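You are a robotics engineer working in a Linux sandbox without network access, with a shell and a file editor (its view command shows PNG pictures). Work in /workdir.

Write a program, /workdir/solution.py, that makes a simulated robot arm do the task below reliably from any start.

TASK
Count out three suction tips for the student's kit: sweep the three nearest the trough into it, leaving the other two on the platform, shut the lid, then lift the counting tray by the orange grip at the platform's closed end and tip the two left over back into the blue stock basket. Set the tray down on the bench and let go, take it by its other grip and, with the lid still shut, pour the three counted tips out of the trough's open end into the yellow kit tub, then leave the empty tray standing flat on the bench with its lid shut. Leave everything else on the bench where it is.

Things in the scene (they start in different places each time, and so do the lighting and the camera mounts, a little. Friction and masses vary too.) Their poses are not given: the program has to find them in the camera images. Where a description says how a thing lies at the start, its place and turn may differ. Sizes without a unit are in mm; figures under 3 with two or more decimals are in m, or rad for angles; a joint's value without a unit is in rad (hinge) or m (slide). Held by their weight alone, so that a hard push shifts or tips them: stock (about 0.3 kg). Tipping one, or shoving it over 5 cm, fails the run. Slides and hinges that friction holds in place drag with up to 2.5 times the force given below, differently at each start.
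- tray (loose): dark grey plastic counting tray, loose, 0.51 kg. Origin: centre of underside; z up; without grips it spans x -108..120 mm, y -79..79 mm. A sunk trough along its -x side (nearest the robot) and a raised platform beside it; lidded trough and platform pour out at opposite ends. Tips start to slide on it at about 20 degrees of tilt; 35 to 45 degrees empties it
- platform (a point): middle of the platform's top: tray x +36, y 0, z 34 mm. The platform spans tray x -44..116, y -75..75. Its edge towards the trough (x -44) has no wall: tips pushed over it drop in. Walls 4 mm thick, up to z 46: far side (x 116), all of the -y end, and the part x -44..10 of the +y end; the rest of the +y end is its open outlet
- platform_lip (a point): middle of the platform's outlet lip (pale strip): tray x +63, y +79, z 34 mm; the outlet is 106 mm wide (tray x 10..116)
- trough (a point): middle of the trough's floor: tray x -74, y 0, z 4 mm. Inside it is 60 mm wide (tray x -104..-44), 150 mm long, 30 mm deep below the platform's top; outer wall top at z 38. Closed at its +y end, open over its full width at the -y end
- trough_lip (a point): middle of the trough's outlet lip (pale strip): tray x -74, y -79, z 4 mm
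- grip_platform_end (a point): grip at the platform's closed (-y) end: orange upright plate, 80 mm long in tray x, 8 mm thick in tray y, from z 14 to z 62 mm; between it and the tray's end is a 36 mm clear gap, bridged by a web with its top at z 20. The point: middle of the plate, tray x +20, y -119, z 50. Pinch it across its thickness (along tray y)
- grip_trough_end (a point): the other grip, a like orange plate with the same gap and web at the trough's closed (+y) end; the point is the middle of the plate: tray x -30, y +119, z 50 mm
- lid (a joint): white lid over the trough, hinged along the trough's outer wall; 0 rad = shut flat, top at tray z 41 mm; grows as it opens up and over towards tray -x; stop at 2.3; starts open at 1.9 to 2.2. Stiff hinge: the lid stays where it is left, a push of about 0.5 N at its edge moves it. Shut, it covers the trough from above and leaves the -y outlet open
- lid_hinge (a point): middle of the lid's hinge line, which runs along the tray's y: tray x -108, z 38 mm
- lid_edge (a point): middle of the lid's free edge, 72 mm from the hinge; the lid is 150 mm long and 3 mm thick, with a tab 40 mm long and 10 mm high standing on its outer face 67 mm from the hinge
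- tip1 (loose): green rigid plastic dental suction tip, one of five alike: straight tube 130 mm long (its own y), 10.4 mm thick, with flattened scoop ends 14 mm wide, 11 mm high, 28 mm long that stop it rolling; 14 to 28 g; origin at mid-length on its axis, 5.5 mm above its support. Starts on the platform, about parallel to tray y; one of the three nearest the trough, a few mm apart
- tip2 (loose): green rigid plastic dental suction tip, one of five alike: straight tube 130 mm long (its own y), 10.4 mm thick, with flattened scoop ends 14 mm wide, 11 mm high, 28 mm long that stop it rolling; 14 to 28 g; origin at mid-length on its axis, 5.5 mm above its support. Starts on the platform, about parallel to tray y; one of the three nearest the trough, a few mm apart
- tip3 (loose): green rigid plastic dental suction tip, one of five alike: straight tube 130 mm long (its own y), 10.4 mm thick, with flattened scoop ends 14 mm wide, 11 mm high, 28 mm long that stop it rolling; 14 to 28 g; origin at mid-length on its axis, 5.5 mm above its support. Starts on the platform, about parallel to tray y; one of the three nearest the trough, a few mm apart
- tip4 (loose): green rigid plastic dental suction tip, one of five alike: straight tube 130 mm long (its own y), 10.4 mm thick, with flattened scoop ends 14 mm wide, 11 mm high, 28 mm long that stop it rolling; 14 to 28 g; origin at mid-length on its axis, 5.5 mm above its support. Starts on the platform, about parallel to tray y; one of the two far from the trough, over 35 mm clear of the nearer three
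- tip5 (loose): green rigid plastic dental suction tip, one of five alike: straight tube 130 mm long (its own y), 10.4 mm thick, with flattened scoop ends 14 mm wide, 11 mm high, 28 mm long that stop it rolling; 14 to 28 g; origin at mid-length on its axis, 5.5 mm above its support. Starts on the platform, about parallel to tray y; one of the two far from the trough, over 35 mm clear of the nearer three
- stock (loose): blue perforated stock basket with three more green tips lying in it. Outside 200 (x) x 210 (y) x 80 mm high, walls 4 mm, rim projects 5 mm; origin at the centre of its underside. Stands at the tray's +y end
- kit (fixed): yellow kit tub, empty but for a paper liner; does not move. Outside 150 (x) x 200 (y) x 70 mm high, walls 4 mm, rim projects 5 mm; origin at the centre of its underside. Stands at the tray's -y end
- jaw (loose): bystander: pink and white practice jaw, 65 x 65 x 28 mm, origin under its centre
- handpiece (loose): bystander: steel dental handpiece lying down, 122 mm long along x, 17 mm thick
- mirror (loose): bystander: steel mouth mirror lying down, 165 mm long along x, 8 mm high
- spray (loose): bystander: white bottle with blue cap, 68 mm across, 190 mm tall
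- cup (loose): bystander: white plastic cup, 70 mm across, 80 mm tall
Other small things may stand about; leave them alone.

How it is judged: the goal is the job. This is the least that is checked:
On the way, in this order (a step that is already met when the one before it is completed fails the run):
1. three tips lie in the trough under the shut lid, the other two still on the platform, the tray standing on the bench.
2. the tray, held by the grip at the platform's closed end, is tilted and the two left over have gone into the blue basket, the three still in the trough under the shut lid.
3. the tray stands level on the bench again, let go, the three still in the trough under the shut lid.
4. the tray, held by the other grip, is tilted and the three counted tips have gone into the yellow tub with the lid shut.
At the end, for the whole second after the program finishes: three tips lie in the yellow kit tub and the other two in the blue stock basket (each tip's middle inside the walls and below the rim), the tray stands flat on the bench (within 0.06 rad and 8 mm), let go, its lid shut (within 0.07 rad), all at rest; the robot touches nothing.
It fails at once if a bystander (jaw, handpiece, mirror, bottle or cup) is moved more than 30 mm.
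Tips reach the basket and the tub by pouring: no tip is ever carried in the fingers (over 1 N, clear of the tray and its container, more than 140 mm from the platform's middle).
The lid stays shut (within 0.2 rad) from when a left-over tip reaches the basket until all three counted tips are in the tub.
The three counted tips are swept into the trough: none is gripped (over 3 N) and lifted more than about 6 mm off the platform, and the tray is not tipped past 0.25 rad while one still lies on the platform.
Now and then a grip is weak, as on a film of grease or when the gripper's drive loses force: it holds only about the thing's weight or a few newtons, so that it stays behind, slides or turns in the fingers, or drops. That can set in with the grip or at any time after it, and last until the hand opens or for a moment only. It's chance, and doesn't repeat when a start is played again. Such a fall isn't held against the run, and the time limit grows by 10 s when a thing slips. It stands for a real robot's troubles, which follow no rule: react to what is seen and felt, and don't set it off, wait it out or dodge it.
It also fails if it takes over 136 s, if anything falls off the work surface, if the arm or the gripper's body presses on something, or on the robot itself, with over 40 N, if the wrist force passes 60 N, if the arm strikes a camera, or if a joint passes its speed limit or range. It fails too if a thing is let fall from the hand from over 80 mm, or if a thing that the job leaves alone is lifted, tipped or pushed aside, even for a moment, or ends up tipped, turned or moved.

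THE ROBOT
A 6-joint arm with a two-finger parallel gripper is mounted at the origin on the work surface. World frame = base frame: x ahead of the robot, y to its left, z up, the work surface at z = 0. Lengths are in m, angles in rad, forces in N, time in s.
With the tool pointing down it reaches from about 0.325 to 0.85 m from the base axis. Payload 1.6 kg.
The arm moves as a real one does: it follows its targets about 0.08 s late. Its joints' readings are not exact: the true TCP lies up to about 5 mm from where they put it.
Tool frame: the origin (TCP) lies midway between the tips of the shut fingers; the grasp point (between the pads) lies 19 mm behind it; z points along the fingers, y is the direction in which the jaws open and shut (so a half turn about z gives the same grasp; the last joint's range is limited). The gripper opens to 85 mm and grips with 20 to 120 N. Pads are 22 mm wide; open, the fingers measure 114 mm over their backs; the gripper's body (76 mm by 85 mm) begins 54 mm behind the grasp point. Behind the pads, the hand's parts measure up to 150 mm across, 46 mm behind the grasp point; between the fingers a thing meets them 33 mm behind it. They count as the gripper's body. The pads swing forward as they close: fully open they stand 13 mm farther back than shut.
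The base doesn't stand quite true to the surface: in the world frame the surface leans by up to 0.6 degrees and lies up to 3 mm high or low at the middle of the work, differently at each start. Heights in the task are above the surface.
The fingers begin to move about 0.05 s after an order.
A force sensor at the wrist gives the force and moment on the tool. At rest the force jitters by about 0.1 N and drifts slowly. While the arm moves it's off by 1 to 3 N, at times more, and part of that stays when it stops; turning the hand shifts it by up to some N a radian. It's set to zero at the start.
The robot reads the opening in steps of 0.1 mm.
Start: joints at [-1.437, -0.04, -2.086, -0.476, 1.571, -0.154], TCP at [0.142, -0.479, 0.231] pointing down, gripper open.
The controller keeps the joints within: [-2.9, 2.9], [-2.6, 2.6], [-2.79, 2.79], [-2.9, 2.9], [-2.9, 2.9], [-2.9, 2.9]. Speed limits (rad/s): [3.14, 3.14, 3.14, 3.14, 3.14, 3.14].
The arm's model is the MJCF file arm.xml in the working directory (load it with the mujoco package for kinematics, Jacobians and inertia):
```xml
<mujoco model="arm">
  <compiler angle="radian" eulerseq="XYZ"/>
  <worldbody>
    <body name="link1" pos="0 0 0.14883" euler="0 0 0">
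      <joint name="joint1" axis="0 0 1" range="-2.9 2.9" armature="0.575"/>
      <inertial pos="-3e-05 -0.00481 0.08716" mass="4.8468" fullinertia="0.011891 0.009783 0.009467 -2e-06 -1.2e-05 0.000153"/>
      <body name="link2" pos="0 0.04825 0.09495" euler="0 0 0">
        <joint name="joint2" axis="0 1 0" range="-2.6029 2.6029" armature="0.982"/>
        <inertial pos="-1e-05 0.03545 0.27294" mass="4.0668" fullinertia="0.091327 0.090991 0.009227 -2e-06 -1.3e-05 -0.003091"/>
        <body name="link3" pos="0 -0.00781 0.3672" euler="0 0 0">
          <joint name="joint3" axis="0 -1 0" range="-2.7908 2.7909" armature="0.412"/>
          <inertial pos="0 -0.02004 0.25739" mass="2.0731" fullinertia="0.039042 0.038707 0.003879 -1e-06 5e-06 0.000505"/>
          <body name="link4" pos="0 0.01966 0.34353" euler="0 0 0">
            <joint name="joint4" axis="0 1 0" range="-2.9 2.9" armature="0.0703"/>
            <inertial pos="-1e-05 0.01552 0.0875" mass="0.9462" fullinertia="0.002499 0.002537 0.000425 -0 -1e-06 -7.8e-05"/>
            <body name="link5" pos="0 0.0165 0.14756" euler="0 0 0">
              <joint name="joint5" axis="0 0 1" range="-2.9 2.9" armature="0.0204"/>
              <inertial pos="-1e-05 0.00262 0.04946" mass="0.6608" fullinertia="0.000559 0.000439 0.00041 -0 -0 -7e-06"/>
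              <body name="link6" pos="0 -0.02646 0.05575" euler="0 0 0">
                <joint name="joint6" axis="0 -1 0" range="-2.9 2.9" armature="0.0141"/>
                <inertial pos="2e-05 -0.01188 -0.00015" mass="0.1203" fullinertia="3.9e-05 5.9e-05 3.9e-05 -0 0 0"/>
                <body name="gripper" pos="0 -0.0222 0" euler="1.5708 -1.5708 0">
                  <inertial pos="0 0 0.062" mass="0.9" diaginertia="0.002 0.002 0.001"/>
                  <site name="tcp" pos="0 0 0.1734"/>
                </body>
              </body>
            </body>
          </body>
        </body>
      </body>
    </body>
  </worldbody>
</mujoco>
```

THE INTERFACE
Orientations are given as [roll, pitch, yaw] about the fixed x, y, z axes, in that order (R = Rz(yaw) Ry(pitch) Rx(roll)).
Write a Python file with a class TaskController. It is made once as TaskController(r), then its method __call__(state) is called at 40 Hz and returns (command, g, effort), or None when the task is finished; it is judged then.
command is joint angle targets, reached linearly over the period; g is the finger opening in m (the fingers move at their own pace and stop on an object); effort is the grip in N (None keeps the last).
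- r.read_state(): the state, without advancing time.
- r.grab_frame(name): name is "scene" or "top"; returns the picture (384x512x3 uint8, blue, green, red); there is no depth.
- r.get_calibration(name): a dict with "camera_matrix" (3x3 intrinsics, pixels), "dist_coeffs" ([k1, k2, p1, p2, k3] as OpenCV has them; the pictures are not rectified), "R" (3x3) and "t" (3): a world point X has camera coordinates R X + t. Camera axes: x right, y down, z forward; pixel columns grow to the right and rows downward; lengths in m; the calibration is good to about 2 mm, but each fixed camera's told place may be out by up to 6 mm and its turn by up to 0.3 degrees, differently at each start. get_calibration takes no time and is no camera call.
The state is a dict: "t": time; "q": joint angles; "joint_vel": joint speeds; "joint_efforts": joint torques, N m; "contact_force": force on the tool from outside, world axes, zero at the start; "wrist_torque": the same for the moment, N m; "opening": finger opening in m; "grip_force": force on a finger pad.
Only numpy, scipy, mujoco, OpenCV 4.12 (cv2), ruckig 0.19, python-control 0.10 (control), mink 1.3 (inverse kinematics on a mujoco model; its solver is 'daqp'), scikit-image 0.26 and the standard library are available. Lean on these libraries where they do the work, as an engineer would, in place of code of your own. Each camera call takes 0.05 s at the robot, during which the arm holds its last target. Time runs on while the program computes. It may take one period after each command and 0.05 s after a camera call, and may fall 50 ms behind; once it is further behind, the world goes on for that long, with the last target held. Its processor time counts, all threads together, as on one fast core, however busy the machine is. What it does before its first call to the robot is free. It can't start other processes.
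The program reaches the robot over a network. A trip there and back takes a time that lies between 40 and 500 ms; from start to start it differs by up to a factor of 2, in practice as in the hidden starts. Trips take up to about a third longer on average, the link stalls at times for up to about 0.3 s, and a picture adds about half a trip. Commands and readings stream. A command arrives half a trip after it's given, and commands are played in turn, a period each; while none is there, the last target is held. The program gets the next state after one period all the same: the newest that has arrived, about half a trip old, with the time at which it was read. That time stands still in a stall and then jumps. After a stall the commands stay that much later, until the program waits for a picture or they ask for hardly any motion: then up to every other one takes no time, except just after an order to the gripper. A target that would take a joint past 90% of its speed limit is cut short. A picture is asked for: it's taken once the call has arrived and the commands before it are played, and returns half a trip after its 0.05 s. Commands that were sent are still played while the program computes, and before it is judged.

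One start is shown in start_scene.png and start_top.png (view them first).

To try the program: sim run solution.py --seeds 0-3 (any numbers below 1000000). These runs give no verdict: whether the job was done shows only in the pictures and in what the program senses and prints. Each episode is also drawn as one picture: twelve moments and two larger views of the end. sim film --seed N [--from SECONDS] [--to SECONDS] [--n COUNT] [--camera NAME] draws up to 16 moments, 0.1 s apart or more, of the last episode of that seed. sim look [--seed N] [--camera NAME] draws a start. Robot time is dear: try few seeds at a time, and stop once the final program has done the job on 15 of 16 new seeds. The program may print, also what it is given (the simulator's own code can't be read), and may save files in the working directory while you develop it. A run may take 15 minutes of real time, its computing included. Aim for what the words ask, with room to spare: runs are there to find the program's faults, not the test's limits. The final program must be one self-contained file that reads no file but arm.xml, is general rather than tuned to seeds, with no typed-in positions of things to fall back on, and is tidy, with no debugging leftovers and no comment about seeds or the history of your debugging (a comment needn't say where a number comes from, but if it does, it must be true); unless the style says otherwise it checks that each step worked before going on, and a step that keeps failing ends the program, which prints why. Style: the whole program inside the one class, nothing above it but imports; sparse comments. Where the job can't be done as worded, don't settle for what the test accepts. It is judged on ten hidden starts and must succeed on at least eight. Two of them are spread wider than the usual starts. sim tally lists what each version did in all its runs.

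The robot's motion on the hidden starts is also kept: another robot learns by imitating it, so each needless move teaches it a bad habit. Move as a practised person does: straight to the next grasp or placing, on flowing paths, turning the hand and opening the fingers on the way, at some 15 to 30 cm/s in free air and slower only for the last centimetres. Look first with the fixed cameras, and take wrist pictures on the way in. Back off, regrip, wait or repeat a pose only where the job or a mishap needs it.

View /workdir/start_scene.png

View /workdir/start_top.png

```bash
cd /workdir; ls -la; cat arm.xml | head -5; sim --help; sim run --help; sim look --help; sim film --help; nproc; python -V
```

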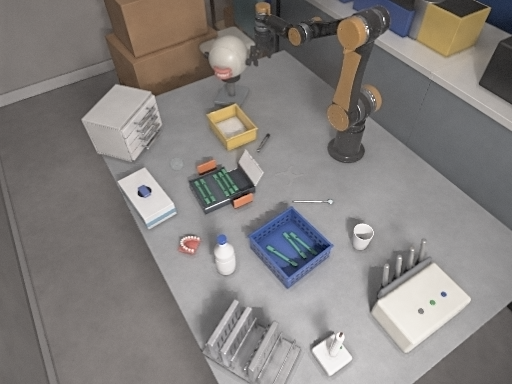

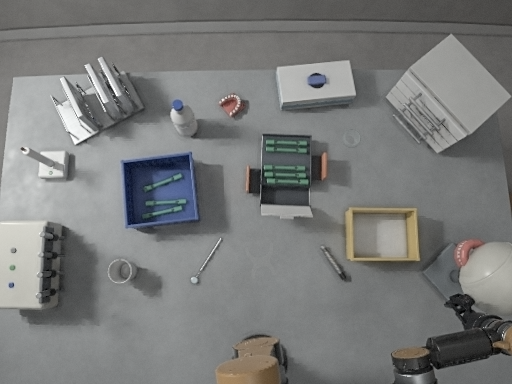

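```text
total 532
drwxr-xr-x  3 agent agent   4096 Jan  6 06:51 .
drwxr-xr-x 23 root  root    4096 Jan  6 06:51 ..
-rw-r--r--  1 agent agent   2099 Jan  1  1970 arm.xml
drwxr-xr-x  2 agent agent   4096 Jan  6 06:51 pics
-rw-r--r--  1 agent agent 270832 Jan  1  1970 start_scene.png
-rw-r--r--  1 agent agent 250408 Jan  1  1970 start_top.png
<mujoco model="arm">
  <compiler angle="radian" eulerseq="XYZ"/>
  <worldbody>
    <body name="link1" pos="0 0 0.14883" euler="0 0 0">
      <joint name="joint1" axis="0 0 1" range="-2.9 2.9" armature="0.575"/>
usage: sim [-h] {run,look,film,tally} ...

positional arguments:
  {run,look,film,tally}

options:
  -h, --help            show this help message and exit
usage: sim run [-h] [--seeds SEEDS] [--film] program

positional arguments:
  program

options:
  -h, --help     show this help message and exit
  --seeds SEEDS
  --film
usage: sim look [-h] [--seed SEED] [--camera CAMERA]

options:
  -h, --help       show this help message and exit
  --seed SEED
  --camera CAMERA
usage: sim film [-h] [--seed SEED] [--from START] [--to STOP] [--n N]
                [--camera CAMERA]

options:
  -h, --help       show this help message and exit
  --seed SEED
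  --from START
  --to STOP
  --n N
  --camera CAMERA
4
Python 3.13.15
```

```bash
cd /workdir; ls pics; sim tally; sim look --seed 1; sim look --seed 2 --camera top; ls pics; python -c "
import cv2
for n in ['top','scene']:
    a=cv2.imread(f'start_{n}.png')
    c=a[100:290,110:430] if n=='top' else a[90:300,160:350]
    cv2.imwrite(f'/tmp/{n}.png',cv2.resize(c,None,fx=4,fy=4,interpolation=cv2.INTER_CUBIC))
"; pip list 2>/dev/null
```

View /tmp/top.png

View /tmp/scene.png

```text
no runs yet
picture: /workdir/pics/look_1.png
picture: /workdir/pics/look_2.png
look_1.png
look_2.png
```

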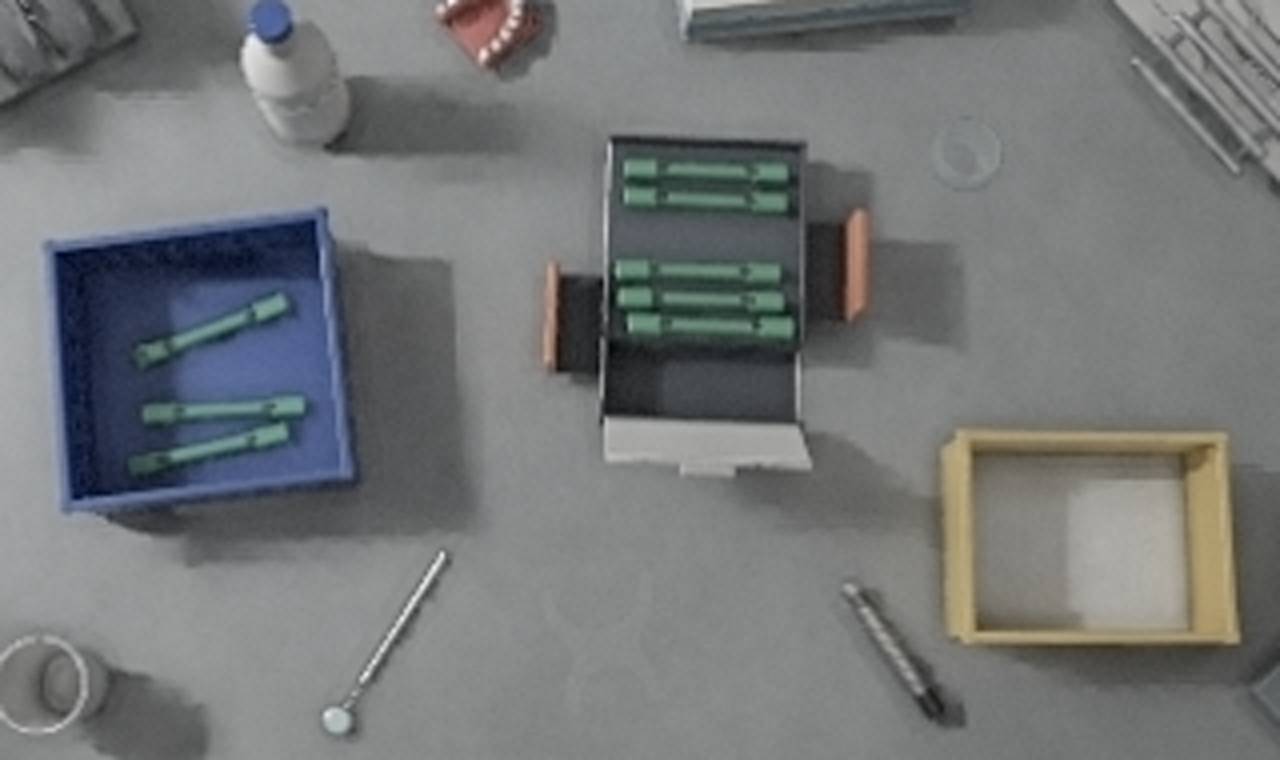

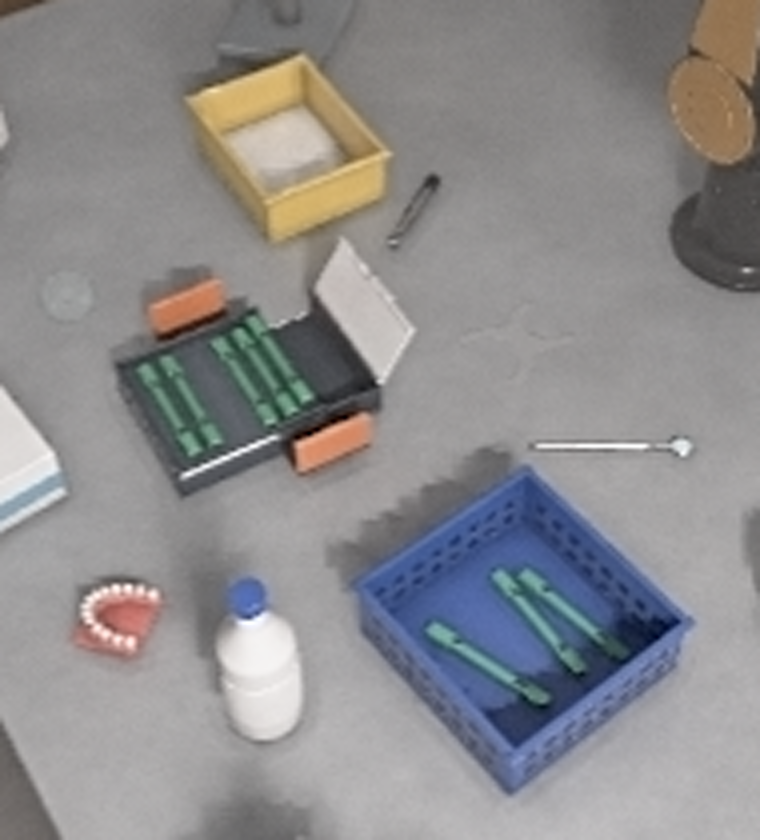

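View /workdir/pics/look_1.png

View /workdir/pics/look_2.png

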